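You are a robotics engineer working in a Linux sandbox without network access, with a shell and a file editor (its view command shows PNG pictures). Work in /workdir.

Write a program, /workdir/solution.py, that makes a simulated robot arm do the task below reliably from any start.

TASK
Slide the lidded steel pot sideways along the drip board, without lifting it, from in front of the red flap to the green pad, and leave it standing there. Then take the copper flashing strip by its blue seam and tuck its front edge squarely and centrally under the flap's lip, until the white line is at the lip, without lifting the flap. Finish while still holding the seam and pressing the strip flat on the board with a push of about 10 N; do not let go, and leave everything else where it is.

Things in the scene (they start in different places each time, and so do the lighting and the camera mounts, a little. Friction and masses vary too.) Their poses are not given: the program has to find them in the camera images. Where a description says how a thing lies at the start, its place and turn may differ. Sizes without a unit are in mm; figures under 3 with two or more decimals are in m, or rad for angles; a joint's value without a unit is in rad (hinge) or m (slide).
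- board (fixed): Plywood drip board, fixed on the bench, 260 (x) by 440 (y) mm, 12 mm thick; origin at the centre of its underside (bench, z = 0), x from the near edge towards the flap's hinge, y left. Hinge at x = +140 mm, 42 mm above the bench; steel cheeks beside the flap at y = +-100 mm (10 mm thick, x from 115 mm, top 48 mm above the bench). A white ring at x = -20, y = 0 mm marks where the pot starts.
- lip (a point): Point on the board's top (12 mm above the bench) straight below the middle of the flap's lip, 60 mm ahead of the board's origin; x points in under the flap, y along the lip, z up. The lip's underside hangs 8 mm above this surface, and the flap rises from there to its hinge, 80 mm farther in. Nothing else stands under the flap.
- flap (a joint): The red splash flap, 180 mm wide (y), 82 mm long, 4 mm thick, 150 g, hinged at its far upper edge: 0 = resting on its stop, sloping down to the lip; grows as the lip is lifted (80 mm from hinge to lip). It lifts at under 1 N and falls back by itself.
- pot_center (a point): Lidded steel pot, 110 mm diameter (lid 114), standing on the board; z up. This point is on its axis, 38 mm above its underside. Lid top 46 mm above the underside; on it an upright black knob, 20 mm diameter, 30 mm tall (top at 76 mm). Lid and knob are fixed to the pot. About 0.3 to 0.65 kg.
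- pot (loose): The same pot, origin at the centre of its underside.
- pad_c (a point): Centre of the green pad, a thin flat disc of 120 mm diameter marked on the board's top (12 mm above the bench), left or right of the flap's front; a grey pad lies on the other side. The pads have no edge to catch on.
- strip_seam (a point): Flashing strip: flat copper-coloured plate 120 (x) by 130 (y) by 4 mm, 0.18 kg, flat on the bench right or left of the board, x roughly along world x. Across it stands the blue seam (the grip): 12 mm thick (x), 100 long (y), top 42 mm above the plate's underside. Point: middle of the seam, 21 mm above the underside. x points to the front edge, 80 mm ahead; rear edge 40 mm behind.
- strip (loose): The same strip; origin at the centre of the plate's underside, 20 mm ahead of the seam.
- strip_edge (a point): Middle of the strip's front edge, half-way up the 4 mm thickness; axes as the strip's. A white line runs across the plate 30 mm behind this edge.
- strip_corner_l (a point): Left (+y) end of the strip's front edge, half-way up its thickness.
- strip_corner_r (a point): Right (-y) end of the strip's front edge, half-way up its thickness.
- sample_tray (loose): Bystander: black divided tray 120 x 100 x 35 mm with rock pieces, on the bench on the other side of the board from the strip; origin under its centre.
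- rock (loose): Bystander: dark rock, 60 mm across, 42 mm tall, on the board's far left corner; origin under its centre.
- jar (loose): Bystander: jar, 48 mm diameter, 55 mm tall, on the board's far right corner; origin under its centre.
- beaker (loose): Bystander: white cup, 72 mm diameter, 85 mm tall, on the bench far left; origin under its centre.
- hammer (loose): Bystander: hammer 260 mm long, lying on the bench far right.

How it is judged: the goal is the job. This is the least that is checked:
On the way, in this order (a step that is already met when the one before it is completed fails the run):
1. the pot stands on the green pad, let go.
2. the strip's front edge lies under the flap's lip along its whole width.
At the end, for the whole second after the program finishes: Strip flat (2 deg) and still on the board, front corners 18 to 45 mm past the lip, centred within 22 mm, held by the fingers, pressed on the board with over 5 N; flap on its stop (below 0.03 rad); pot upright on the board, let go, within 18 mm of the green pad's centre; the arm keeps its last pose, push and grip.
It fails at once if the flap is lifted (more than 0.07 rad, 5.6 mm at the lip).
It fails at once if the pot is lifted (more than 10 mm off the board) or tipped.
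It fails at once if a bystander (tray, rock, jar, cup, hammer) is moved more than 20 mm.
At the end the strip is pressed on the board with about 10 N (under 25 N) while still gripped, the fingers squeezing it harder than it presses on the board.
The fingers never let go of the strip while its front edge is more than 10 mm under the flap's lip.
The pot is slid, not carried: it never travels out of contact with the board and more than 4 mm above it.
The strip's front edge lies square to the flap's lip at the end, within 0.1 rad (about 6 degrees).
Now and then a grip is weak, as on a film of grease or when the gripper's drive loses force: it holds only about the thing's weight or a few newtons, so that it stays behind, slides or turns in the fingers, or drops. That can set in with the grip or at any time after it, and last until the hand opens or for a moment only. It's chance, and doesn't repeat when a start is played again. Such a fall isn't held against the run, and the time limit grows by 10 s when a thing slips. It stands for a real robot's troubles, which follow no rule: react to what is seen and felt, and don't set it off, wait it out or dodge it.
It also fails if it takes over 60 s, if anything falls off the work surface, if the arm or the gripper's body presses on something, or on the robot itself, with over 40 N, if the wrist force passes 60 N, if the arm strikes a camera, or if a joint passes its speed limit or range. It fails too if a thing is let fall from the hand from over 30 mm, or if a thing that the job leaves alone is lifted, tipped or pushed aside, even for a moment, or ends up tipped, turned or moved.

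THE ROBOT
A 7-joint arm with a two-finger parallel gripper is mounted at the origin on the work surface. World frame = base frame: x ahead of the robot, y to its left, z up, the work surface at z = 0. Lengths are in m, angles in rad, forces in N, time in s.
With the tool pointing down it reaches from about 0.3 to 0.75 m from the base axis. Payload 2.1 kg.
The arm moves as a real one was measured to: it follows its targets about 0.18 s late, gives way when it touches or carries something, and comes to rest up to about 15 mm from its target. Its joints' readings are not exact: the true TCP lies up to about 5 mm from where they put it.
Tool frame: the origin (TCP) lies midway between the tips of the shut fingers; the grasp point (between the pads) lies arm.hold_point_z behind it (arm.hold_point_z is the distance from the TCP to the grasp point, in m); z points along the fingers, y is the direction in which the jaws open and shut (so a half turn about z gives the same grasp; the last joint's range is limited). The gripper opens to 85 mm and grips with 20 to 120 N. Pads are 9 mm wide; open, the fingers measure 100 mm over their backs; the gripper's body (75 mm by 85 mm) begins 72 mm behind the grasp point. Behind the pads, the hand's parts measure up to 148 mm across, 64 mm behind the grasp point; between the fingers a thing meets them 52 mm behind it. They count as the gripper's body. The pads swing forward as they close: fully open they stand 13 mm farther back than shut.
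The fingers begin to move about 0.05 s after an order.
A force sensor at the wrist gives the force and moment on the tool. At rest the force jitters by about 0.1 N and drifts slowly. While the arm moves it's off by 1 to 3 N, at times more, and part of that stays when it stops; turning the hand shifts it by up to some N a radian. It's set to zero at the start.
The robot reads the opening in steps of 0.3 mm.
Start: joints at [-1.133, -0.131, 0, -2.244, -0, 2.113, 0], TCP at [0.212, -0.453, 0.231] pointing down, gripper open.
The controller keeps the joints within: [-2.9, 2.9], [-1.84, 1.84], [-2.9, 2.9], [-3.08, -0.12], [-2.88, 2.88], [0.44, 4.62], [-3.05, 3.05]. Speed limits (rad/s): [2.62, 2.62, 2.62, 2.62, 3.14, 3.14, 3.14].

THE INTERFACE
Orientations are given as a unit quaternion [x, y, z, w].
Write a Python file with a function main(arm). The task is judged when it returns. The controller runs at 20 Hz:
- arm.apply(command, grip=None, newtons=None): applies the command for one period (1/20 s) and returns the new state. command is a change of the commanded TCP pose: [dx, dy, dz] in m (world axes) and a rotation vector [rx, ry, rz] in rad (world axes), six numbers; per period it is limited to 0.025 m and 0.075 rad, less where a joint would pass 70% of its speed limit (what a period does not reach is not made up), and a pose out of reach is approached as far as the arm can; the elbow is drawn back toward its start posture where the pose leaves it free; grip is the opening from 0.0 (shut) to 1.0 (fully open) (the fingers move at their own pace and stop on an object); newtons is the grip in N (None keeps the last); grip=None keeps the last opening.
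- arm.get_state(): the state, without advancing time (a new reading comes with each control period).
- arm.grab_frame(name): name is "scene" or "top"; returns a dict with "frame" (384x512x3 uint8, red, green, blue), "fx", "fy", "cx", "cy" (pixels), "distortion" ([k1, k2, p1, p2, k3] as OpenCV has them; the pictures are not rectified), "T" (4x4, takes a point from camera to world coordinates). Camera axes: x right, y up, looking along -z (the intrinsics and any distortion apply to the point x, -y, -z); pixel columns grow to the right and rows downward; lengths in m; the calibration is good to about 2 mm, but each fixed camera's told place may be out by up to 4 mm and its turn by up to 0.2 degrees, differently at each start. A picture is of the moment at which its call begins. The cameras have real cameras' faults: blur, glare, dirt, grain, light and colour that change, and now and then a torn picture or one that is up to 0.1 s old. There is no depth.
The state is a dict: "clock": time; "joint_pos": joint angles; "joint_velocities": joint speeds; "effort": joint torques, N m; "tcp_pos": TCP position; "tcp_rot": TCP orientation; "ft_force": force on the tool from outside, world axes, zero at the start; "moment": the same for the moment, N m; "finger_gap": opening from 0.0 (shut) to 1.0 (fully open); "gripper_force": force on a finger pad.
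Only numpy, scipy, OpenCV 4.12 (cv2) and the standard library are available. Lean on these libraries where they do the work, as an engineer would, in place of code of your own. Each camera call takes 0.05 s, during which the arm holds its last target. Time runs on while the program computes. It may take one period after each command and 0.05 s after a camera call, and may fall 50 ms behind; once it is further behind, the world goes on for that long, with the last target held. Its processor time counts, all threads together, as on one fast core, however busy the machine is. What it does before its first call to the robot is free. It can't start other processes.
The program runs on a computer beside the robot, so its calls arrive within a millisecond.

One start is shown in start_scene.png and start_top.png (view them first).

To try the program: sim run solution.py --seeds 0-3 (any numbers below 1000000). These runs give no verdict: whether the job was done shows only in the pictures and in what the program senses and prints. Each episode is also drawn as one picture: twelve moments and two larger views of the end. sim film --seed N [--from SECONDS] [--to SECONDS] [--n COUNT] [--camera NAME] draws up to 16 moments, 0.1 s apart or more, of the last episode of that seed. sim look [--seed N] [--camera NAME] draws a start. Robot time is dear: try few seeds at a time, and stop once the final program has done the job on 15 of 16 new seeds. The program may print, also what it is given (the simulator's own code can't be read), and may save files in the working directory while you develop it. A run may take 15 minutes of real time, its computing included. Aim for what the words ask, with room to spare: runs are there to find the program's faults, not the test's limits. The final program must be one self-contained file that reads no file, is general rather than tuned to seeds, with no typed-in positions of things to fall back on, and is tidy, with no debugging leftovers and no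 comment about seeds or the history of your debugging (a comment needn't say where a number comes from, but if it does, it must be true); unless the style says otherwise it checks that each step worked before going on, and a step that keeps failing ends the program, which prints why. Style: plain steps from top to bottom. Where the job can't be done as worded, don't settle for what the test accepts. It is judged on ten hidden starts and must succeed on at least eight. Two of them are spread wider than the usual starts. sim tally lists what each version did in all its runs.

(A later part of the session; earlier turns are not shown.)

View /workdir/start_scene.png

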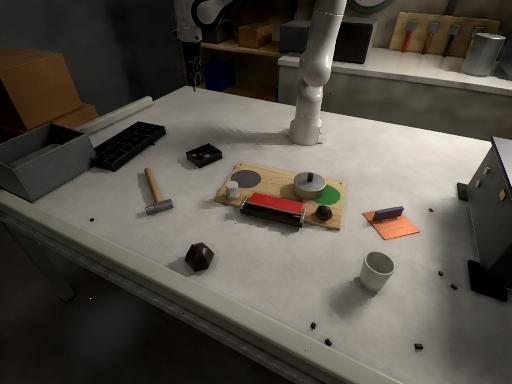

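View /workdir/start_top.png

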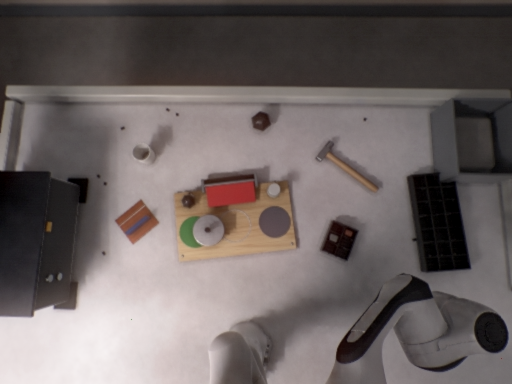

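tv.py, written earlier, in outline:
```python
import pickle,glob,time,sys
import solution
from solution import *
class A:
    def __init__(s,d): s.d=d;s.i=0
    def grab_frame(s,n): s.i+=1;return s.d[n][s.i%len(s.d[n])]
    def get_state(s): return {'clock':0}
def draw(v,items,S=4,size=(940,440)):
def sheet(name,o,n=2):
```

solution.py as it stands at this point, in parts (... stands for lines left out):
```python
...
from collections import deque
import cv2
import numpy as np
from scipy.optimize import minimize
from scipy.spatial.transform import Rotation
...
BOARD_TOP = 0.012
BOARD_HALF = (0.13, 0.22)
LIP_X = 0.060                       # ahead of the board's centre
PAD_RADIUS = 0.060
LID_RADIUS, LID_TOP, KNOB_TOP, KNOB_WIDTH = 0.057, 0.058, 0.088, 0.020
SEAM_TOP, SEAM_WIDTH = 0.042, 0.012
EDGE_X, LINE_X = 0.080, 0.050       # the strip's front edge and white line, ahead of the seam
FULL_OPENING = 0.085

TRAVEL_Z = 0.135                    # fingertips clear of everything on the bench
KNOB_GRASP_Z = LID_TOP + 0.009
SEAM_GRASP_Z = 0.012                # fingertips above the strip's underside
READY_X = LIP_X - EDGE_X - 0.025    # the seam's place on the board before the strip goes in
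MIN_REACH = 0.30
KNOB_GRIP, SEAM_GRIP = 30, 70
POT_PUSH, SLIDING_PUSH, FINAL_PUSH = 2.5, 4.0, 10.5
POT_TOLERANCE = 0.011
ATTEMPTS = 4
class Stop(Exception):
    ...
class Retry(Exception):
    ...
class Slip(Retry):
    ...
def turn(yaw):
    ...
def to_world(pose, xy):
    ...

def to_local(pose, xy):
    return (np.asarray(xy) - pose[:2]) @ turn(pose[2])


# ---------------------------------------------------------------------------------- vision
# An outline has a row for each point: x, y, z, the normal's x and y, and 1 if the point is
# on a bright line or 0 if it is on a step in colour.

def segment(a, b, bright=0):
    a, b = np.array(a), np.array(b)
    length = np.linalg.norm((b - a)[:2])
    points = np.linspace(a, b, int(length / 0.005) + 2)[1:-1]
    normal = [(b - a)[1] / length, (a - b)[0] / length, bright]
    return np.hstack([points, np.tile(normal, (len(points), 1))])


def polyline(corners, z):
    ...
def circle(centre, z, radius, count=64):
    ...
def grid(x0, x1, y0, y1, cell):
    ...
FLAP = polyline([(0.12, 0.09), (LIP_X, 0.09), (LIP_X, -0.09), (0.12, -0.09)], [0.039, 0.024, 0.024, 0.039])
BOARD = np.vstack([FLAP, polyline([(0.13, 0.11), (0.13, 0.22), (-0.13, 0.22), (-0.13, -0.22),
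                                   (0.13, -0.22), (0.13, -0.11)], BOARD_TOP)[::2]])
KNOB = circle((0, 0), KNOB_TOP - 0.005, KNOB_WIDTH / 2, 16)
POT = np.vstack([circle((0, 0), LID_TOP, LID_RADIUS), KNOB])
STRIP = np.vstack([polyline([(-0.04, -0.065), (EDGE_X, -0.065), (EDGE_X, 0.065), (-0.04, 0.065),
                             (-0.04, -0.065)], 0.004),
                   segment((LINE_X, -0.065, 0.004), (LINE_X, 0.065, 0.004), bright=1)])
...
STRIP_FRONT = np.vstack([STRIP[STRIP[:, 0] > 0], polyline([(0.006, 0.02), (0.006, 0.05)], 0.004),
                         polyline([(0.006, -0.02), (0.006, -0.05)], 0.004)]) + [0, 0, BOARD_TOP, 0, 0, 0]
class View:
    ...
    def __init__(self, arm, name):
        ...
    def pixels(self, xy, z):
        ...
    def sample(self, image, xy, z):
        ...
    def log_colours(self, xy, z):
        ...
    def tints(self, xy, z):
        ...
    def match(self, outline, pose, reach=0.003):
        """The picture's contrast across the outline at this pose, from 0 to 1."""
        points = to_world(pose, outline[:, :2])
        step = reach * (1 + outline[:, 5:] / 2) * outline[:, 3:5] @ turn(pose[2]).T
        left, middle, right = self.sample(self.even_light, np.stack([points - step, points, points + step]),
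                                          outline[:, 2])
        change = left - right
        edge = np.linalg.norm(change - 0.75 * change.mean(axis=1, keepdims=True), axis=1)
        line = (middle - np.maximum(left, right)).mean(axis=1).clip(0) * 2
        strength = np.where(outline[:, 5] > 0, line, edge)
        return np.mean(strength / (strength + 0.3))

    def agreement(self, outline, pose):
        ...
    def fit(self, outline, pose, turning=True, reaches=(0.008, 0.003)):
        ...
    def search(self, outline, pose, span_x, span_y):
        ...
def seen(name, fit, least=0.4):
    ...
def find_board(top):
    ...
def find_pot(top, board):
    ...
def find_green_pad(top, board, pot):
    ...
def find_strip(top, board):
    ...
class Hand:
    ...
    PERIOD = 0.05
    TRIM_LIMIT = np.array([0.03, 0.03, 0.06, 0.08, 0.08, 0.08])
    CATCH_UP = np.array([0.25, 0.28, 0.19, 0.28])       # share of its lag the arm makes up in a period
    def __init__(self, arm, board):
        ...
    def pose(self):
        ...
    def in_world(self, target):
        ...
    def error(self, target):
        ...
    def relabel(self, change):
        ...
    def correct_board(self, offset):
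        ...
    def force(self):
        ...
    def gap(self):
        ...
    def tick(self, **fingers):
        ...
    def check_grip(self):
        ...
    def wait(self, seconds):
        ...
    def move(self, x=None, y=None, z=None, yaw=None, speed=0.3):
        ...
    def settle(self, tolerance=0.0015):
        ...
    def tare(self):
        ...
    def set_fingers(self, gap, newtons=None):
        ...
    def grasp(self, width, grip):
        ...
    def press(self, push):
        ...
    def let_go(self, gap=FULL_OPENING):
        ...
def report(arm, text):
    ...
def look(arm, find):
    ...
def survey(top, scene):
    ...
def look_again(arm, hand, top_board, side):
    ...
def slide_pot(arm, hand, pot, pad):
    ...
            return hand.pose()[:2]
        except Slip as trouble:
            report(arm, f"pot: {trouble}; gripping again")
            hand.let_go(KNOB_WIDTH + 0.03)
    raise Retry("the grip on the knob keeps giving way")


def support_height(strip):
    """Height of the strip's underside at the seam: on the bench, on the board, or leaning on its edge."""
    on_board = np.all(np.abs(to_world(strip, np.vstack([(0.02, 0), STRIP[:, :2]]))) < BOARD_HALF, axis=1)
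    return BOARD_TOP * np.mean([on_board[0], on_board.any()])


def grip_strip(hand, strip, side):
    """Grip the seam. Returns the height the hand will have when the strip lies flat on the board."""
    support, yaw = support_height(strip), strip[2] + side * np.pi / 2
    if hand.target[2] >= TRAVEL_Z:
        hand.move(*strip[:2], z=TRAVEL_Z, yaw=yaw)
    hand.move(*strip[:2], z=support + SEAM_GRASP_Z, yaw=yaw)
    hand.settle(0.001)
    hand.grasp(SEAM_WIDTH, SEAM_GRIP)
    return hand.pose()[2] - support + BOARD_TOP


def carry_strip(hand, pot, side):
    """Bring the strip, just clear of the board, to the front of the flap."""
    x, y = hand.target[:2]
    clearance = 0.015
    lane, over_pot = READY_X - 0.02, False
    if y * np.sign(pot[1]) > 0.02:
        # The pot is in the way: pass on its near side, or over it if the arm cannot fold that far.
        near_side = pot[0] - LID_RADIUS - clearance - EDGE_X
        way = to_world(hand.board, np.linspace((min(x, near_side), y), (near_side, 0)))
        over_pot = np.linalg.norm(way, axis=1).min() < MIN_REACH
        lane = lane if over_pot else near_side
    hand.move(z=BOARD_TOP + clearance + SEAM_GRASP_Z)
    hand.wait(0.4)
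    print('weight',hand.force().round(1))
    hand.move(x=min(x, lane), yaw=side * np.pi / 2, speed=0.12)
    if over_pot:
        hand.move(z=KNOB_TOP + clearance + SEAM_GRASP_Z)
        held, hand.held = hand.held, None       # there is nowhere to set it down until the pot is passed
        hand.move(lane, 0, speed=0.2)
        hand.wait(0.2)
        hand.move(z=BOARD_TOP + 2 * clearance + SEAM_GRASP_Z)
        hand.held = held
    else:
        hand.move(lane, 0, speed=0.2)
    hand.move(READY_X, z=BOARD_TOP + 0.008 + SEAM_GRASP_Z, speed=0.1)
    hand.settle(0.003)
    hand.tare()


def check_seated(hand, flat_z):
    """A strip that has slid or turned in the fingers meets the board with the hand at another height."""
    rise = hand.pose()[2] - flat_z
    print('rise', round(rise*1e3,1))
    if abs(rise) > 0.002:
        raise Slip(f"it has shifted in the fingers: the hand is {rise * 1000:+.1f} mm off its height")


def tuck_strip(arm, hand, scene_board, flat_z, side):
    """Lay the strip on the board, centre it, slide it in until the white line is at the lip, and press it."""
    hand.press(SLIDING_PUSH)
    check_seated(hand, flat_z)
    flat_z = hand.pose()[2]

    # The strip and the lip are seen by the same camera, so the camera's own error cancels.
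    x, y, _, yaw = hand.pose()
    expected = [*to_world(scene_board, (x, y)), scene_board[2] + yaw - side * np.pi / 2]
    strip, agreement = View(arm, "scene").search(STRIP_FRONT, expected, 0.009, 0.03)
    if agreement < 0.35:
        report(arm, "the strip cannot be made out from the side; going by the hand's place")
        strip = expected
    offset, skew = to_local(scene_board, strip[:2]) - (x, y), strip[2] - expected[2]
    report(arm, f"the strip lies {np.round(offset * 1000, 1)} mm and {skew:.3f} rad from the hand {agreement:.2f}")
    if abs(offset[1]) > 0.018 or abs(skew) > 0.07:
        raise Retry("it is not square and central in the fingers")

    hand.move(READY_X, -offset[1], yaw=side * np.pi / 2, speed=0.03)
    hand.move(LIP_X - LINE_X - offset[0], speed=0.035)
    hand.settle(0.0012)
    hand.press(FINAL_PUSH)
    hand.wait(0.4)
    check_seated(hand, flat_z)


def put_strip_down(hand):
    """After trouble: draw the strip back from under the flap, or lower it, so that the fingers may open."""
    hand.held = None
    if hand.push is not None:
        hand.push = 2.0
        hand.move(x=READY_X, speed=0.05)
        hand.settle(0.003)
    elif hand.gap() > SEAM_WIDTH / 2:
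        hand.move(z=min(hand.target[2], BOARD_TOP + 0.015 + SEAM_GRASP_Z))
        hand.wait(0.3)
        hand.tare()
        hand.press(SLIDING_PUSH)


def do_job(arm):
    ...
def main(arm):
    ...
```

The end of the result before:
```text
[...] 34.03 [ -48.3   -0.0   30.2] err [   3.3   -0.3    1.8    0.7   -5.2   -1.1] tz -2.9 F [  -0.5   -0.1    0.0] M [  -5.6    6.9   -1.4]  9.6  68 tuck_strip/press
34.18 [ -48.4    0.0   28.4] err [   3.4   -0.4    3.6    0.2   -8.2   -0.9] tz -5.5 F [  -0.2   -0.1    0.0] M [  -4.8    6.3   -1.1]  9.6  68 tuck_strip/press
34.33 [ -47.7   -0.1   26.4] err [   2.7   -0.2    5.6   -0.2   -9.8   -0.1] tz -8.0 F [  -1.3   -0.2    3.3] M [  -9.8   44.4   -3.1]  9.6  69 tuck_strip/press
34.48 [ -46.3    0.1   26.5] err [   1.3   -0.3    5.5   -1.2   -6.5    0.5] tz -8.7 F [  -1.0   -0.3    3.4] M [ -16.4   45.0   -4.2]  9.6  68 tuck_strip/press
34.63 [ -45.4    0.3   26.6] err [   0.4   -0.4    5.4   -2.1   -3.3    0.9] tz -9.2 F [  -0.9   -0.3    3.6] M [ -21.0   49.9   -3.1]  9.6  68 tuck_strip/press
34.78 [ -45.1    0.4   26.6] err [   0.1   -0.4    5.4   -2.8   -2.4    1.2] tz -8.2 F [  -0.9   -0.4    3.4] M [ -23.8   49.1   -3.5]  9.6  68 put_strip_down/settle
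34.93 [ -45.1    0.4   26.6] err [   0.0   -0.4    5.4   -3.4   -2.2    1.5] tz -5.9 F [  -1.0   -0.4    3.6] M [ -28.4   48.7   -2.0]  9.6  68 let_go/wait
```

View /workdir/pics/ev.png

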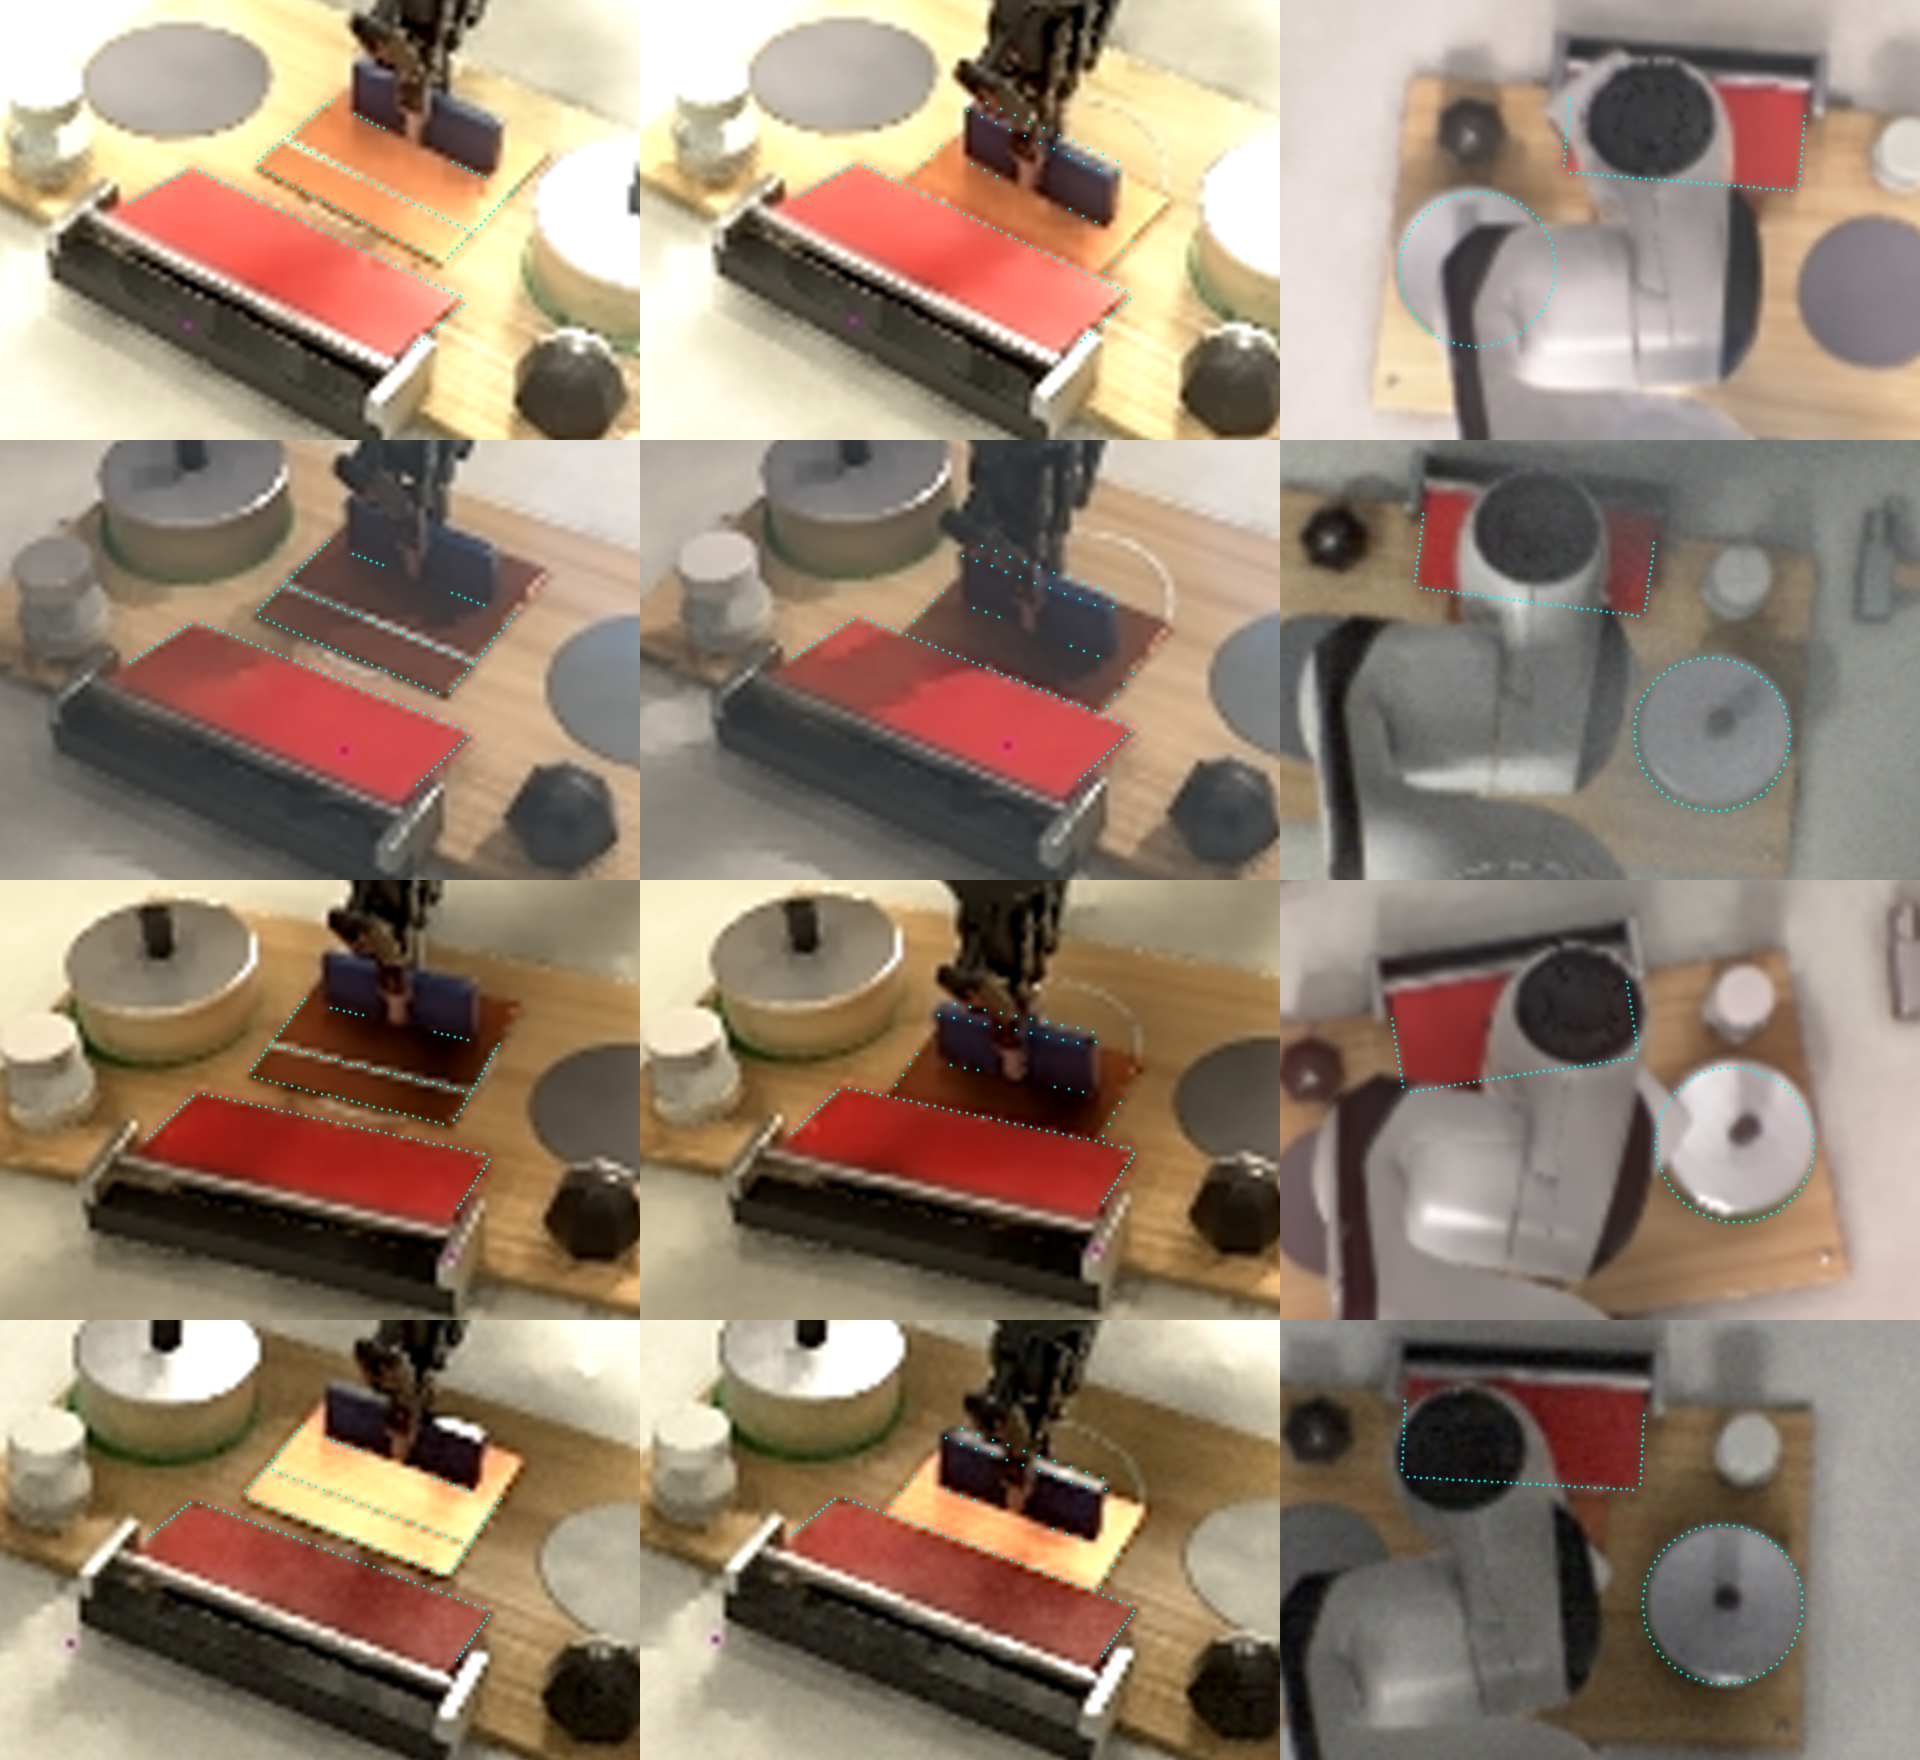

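```bash
cd /workdir; cat > sk.py <<'E'
import sys;R=sys.argv[1:];sys.argv=sys.argv[:1]
from tv import *
def V(fr):
    class B:
        it=iter(fr)
        def grab_frame(s,n): return next(s.it)[2]
    return View(B(),'')
o=[]
for r in R:
    L,F=pickle.load(open(f'data/run_{r}.pkl','rb'))
    b,bs,pot,pad,st=survey(V(F[0:3]),V(F[3:6]))
    sc=[F[i:i+3] for i in range(0,len(F),3) if F[i][0]=='scene']
    v=V(sc[-2]);t=sc[-2][0][1];l=[l for l in L if l[0]['clock']<=t][-1];h=Hand.__new__(Hand);h.state=l[0];h.board=l[-1];p=h.pose()
    f=v.search(STRIP_FRONT,[*to_world(bs,p[:2]),bs[2]],.012,.03)[0]
    print(r,'hand yaw',round(p[3]-np.sign(p[3])*np.pi/2,3),'bs-b',round(bs[2]-b[2],3),'fit',round(f[2]-bs[2],3),'line',round(v.fit(STRIP_FRONT[STRIP_FRONT[:,5]>0],f,reaches=(.003,))[0][2]-bs[2],3),'top strip vs scene strip at start',round(V(F[3:6]).search(STRIP_FRONT-[0,0,.012,0,0,0],[*to_world(bs,st[:2]),bs[2]+st[2]],.009,.009)[0][2]-bs[2]-st[2],3))
    im=v.sample(v.image,to_world(bs,grid(-.1,.1,-.11,.11,.0004))[::-1,::-1],.016).clip(0,255).astype(np.uint8)
    im[::25,::5]=(0,255,255);im[::5,::25]=(0,255,255);o.append(im)
sheet('x',o,3)
E
python3 sk.py 3125d7_0 e4f598_0 7387cb_0 87b5fa_0 3a0ded_1 1e2ef5_0
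```

View /workdir/pics/x.png

```text
Traceback (most recent call last):
  File "/workdir/sk.py", line 15, in <module>
    print(r,'hand yaw',round(p[3]-np.sign(p[3])*np.pi/2,3),'bs-b',round(bs[2]-b[2],3),'fit',round(f[2]-bs[2],3),'line',round(v.fit(STRIP_FRONT[STRIP_FRONT[:,5]>0],f,reaches=(.003,))[0][2]-bs[2],3),'top strip vs scene strip at start',round(V(F[3:6]).search(STRIP_FRONT-[0,0,.012,0,0,0],[*to_world(bs,st[:2]),bs[2]+st[2]],.009,.009)[0][2]-bs[2]-st[2],3))
                                                                                                                             ~~~~~^^^^^^^^^^^^^^^^^^^^^^^^^^^^^^^^^^^^^^^^^^^^^^^^^^^
  File "/workdir/solution.py", line 162, in fit
    return pose, self.agreement(outline, pose)
                 ~~~~~~~~~~~~~~^^^^^^^^^^^^^^^
  File "/workdir/solution.py", line 148, in agreement
    colours = self.log_colours(to_world(pose, steps[:, :2]) + [normal, -normal, tangent, -tangent], steps[:, 2])
  File "/workdir/solution.py", line 124, in log_colours
    return np.log(self.sample(self.image, xy, z) + 15)
                  ~~~~~~~~~~~^^^^^^^^^^^^^^^^^^^
  File "/workdir/solution.py", line 121, in sample
    return cv2.remap(image, *self.pixels(xy, z), cv2.INTER_CUBIC, borderMode=cv2.BORDER_REPLICATE).clip(0)
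           ~~~~~~~~~^^^^^^^^^^^^^^^^^^^^^^^^^^^^^^^^^^^^^^^^^^^^^^^^^^^^^^^^^^^^^^^^^^^^^^^^^^^^^^
cv2.error: OpenCV(4.12.0) /io/opencv/modules/imgproc/src/imgwarp.cpp:1703: error: (-215:Assertion failed) !_map1.empty() in function 'remap'
```

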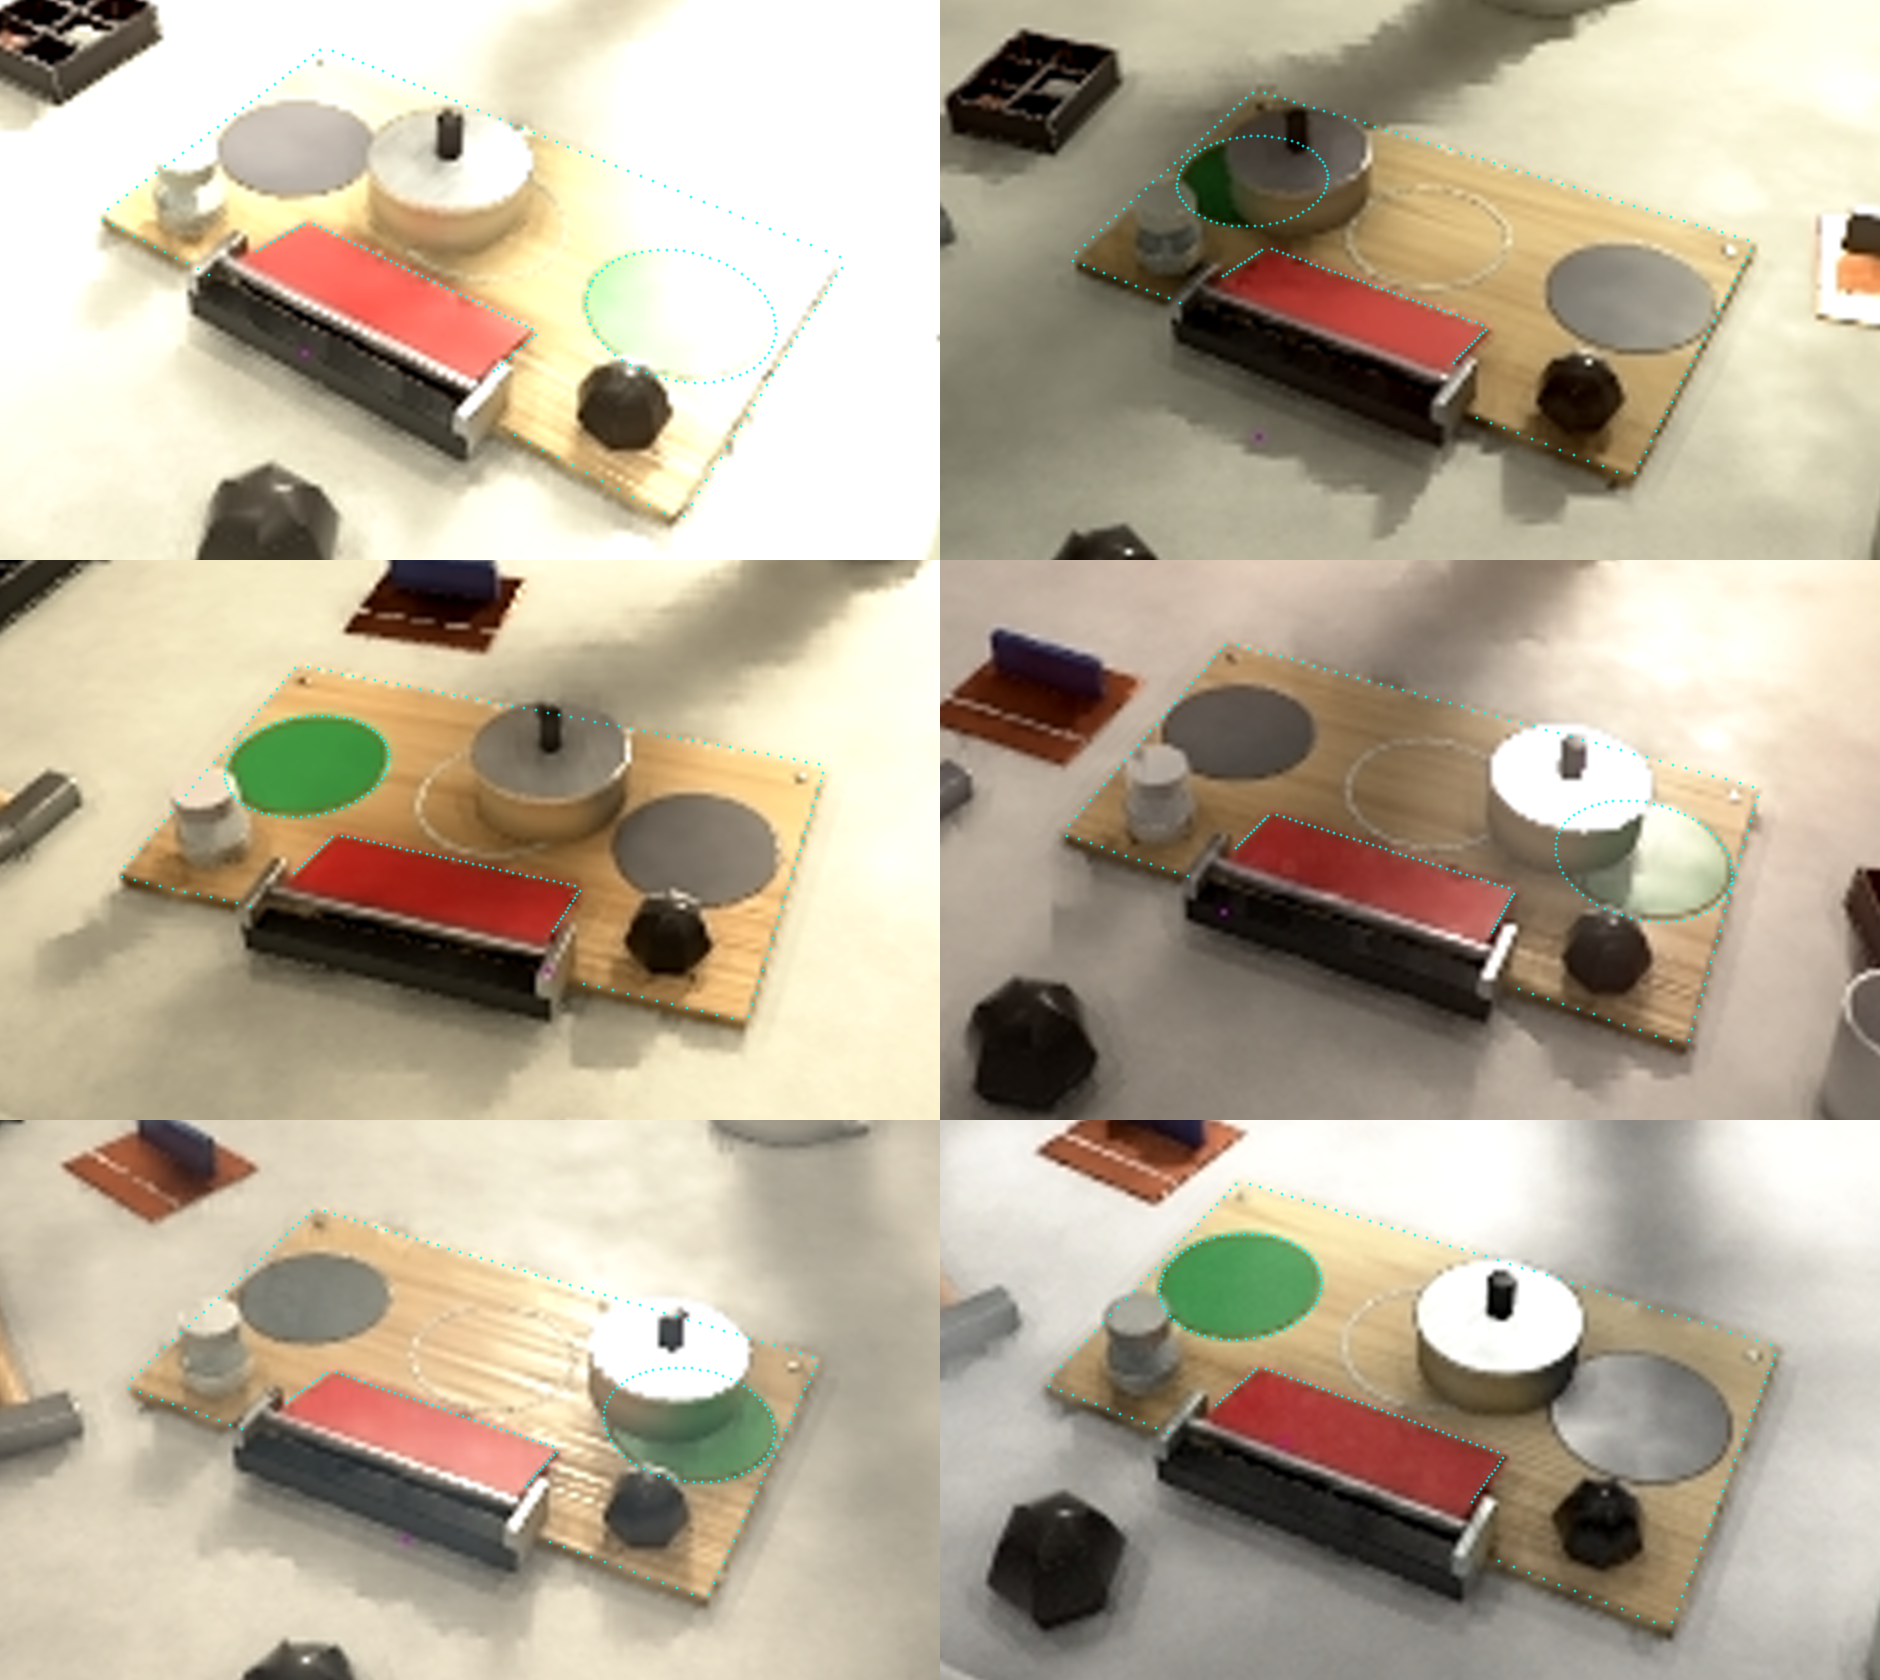

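```bash
cd /workdir; sed -i 's/STRIP_FRONT\[STRIP_FRONT\[:,5\]>0\]/STRIP_FRONT[(STRIP_FRONT[:,5]>0)|(np.arange(len(STRIP_FRONT))==0)]/' sk.py; python3 sk.py 3125d7_0 e4f598_0 7387cb_0 87b5fa_0 3a0ded_1 1e2ef5_0
```

View /workdir/pics/x.png

```text
3125d7_0 hand yaw 0.005 bs-b 0.005 fit -0.044 line -0.044 top strip vs scene strip at start 0.015
e4f598_0 hand yaw -0.001 bs-b -0.007 fit -0.025 line -0.021 top strip vs scene strip at start 0.003
7387cb_0 hand yaw 0.003 bs-b 0.0 fit -0.043 line -0.04 top strip vs scene strip at start -0.01
87b5fa_0 hand yaw -0.004 bs-b 0.003 fit -0.027 line -0.102 top strip vs scene strip at start -0.0
3a0ded_1 hand yaw -0.0 bs-b -0.006 fit -0.047 line -0.047 top strip vs scene strip at start 0.029
1e2ef5_0 hand yaw -0.0 bs-b -0.001 fit -0.017 line -0.019 top strip vs scene strip at start -0.001
```

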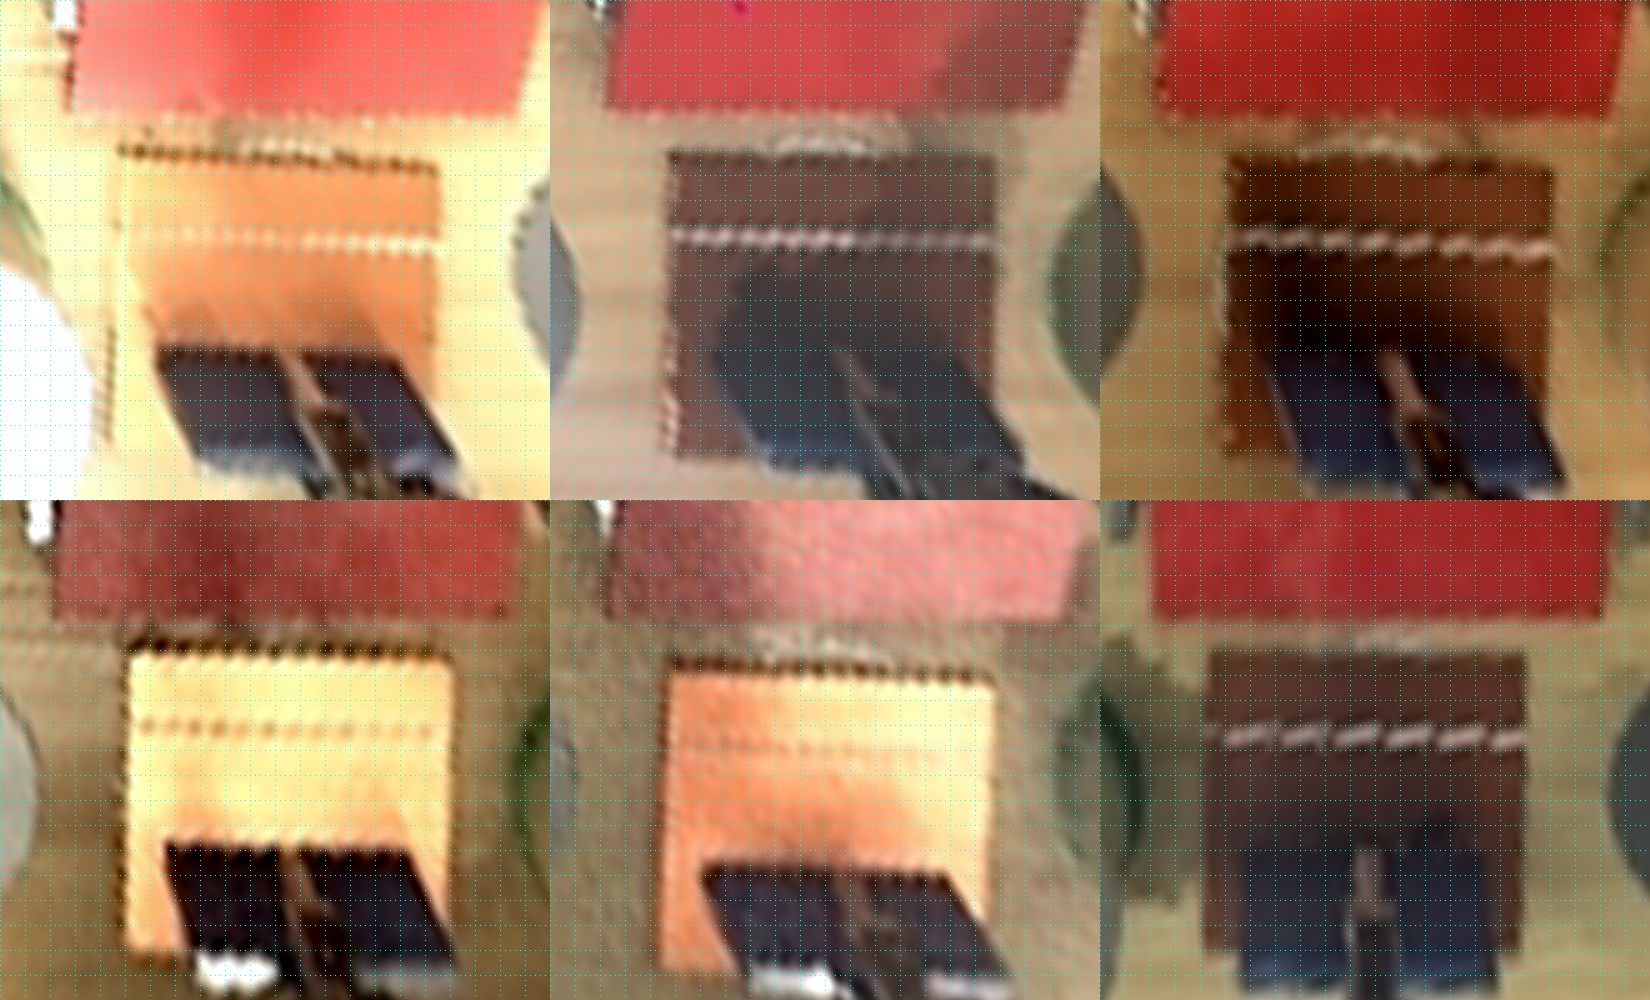

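```bash
cd /workdir; cat > ed.py <<'E'
s=open('solution.py').read()
def rep(a,b):
    global s
    assert s.count(a)==1,a
    s=s.replace(a,b)
rep("line = (middle - np.maximum(left, right)).mean(axis=1).clip(0) * 2","line = (np.abs(2 * middle - left - right) - np.abs(change)).mean(axis=1).clip(0)")
rep("# on a bright line or 0","# on a thin line or 0")
rep("def segment(a, b, bright=0)","def segment(a, b, thin_line=0)");rep("length, bright]","length, thin_line]");rep("bright=1","thin_line=1")
a=s.index("def support_height");b=s.index("def grip_strip")
s=s[:a]+s[b:]
rep('''    support, yaw = support_height(strip), strip[2] + side * np.pi / 2
''','''    on_board = np.all(np.abs(to_world(strip, STRIP[:, :2])) < BOARD_HALF, axis=1).any()
    support, yaw = BOARD_TOP * on_board, strip[2] + side * np.pi / 2
''')
rep('''    print('weight',hand.force().round(1))
''','''    if hand.force()[2] > -0.35 * STRIP_WEIGHT:
        raise Slip("its weight is not on the hand")
''')
rep("FULL_OPENING = 0.085\n","STRIP_WEIGHT = 1.8\nFULL_OPENING = 0.085\n")
a=s.index("def tuck_strip");b=s.index("def put_strip_down")
s=s[:a]+'''def line_up_strip(arm, hand, scene_board, side):
    """Square and centre the strip in front of the flap. Returns how far the white line is from the lip.

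    The strip and the lip are seen by the same camera, so that camera's own error cancels.
    """
    for _ in range(ATTEMPTS):
        x, y, _, yaw = hand.pose()
        expected = [*to_world(scene_board, (x, y)), scene_board[2] + yaw - side * np.pi / 2]
        strip, agreement = View(arm, "scene").search(STRIP_FRONT, expected, 0.009, 0.03)
        if agreement < 0.35:
            report(arm, "the strip cannot be made out from the side; going by the hand's place")
            strip = expected
        seam, skew = to_local(scene_board, strip[:2]), strip[2] - scene_board[2]
        report(arm, f"the strip lies {seam[1] * 1000:+.1f} mm off centre and {skew:+.3f} rad off square {agreement:.2f} {(seam-(x,y)).round(4)}")
        if abs(seam[1] - y) > 0.018 or abs(strip[2] - expected[2]) > 0.15:
            raise Retry("it is not square and central in the fingers")
        if abs(seam[1]) < 0.004 and abs(skew) < 0.02:
            return LIP_X - LINE_X - seam[0]
        hand.move(y=y - seam[1], yaw=yaw - skew, speed=0.03)
        hand.settle()
    raise Slip("it does not follow the hand")


def tuck_strip(arm, hand, scene_board, flat_z, side):
    """Lay the strip on the board, line it up, slide it in until the white line is at the lip, and press it."""
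    hand.press(SLIDING_PUSH)
    check_seated(hand, flat_z)
    flat_z = hand.pose()[2]
    distance = line_up_strip(arm, hand, scene_board, side)
    hand.move(x=hand.pose()[0] + distance, speed=0.035)
    hand.settle(0.0012)
    hand.press(FINAL_PUSH)
    hand.wait(0.4)
    check_seated(hand, flat_z)


'''+s[b:]
open('solution.py','w').write(s)
E
python3 ed.py; cat solution.py wrap.txt > dev.py; sim run dev.py --seeds 120,109,131,105,112,126 | grep -v drawn
```

```text
seed 120: ran (32.57 s, 0.38 s of it while the program computed)
  peaks (forces smoothed over 0.04 s; joint_speed as a share of its limit): {'wrist_N': 9.45, 'joint_speed': 0.42}
  printed:
      0.6 s  board [ 0.563 -0.082  0.062]; on its axes: pot [-0.047 -0.083], green pad [-0.023 -0.15 ], strip [-0.081  0.43  -0.753]
     16.2 s  the pot stands [-2.2  0.2] mm from the pad's centre
    rise 0.6
     27.8 s  the strip lies +1.2 mm off centre and +0.010 rad off square 0.63 [-0.0033  0.0008]
    rise -0.7
     31.0 s  done: the strip is tucked in and pressed with 10.3 N
    log 244ad5_0
seed 109: ran (33.55 s, 0.35 s of it while the program computed)
  peaks (forces smoothed over 0.04 s; joint_speed as a share of its limit): {'wrist_N': 8.37, 'joint_speed': 0.42}
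  printed:
      0.5 s  board [ 0.442  0.061 -0.067]; on its axes: pot [-0.022  0.007], green pad [-0.018  0.151], strip [-0.099  0.335  0.024]
     16.1 s  the pot stands [-2.1 -4.3] mm from the pad's centre
    rise -0.6
     28.9 s  the strip lies +3.9 mm off centre and +0.001 rad off square 0.50 [-0.0038  0.0029]
    rise -0.0
     31.9 s  done: the strip is tucked in and pressed with 10.3 N
    log 3ca378_0
seed 131: ran (32.2 s, 0.35 s of it while the program computed)
  peaks (forces smoothed over 0.04 s; joint_speed as a share of its limit): {'wrist_N': 9.02, 'joint_speed': 0.42}
  printed:
      0.5 s  board [ 0.457  0.022 -0.137]; on its axes: pot [-0.02  -0.112], green pad [-0.019 -0.152], strip [-0.175  0.322  0.25 ]
     15.6 s  the pot stands [-2.8  2.7] mm from the pad's centre
    rise -0.2
     25.7 s  the strip lies +5.3 mm off centre and -0.001 rad off square 0.43 [-0.0025  0.0049]
     27.6 s  the strip lies +2.6 mm off centre and +0.008 rad off square 0.46 [-0.0027  0.0071]
    rise -0.0
     30.6 s  done: the strip is tucked in and pressed with 10.3 N
    log 6f035f_0
seed 105: ran (49.45 s, 0.35 s of it while the program computed)
  peaks (forces smoothed over 0.04 s; joint_speed as a share of its limit): {'wrist_N': 23.0, 'joint_speed': 0.42}
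  printed:
      0.6 s  board [0.564 0.012 0.001]; on its axes: pot [-0.029  0.046], green pad [-0.019 -0.153], strip [-0.171 -0.324 -0.124]
     17.7 s  the pot stands [-3.2  5.3] mm from the pad's centre
     26.2 s  strip: the grip is down to 23 N
    rise 3.3
     34.4 s  strip: it has shifted in the fingers: the hand is +3.3 mm off its height
    rise -0.4
     37.1 s  the strip lies -2.8 mm off centre and -0.055 rad off square 0.69 [-0.0004 -0.0026]
     39.0 s  the strip lies -0.6 mm off centre and +0.001 rad off square 0.72 [-0.0001 -0.0028]
     40.8 s  strip: the grip is down to 24 N
    rise -0.3
     44.8 s  the strip lies -0.4 mm off centre and -0.002 rad off square 0.75 [-0.0004 -0.003 ]
    rise 0.2
     47.9 s  done: the strip is tucked in and pressed with 10.5 N
    log a7804c_0
seed 112: ran (37.83 s, 0.33 s of it while the program computed)
  peaks (forces smoothed over 0.04 s; joint_speed as a share of its limit): {'wrist_N': 9.56, 'joint_speed': 0.42}
  printed:
      0.5 s  board [ 0.512  0.04  -0.193]; on its axes: pot [-0.035  0.022], green pad [-0.025 -0.155], strip [ 0.01  -0.472  0.728]
     16.8 s  the pot stands [-4.2  1.8] mm from the pad's centre
    rise -0.0
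     30.4 s  the strip lies -3.6 mm off centre and -0.022 rad off square 0.85 [-0.0009 -0.0029]
     31.1 s  the strip lies +0.8 mm off centre and -0.034 rad off square 0.83 [-0.0014 -0.0018]
     33.0 s  the strip lies +0.2 mm off centre and +0.006 rad off square 0.88 [-0.0005 -0.0026]
    rise -0.6
     36.2 s  done: the strip is tucked in and pressed with 10.8 N
    log 531eb1_0
seed 126: ran (33.22 s, 0.32 s of it while the program computed)
  peaks (forces smoothed over 0.04 s; joint_speed as a share of its limit): {'wrist_N': 9.8, 'joint_speed': 0.42}
  printed:
      0.5 s  board [0.505 0.053 0.189]; on its axes: pot [-0.041  0.   ], green pad [-0.011 -0.153], strip [-0.183 -0.435 -0.096]
     16.9 s  the pot stands [-3.2  5.3] mm from the pad's centre
    rise -0.3
     28.6 s  the strip lies -3.6 mm off centre and -0.003 rad off square 0.67 [-0.0003 -0.0029]
    rise -0.2
     31.6 s  done: the strip is tucked in and pressed with 10.6 N
    log 227735_0
6 run
```

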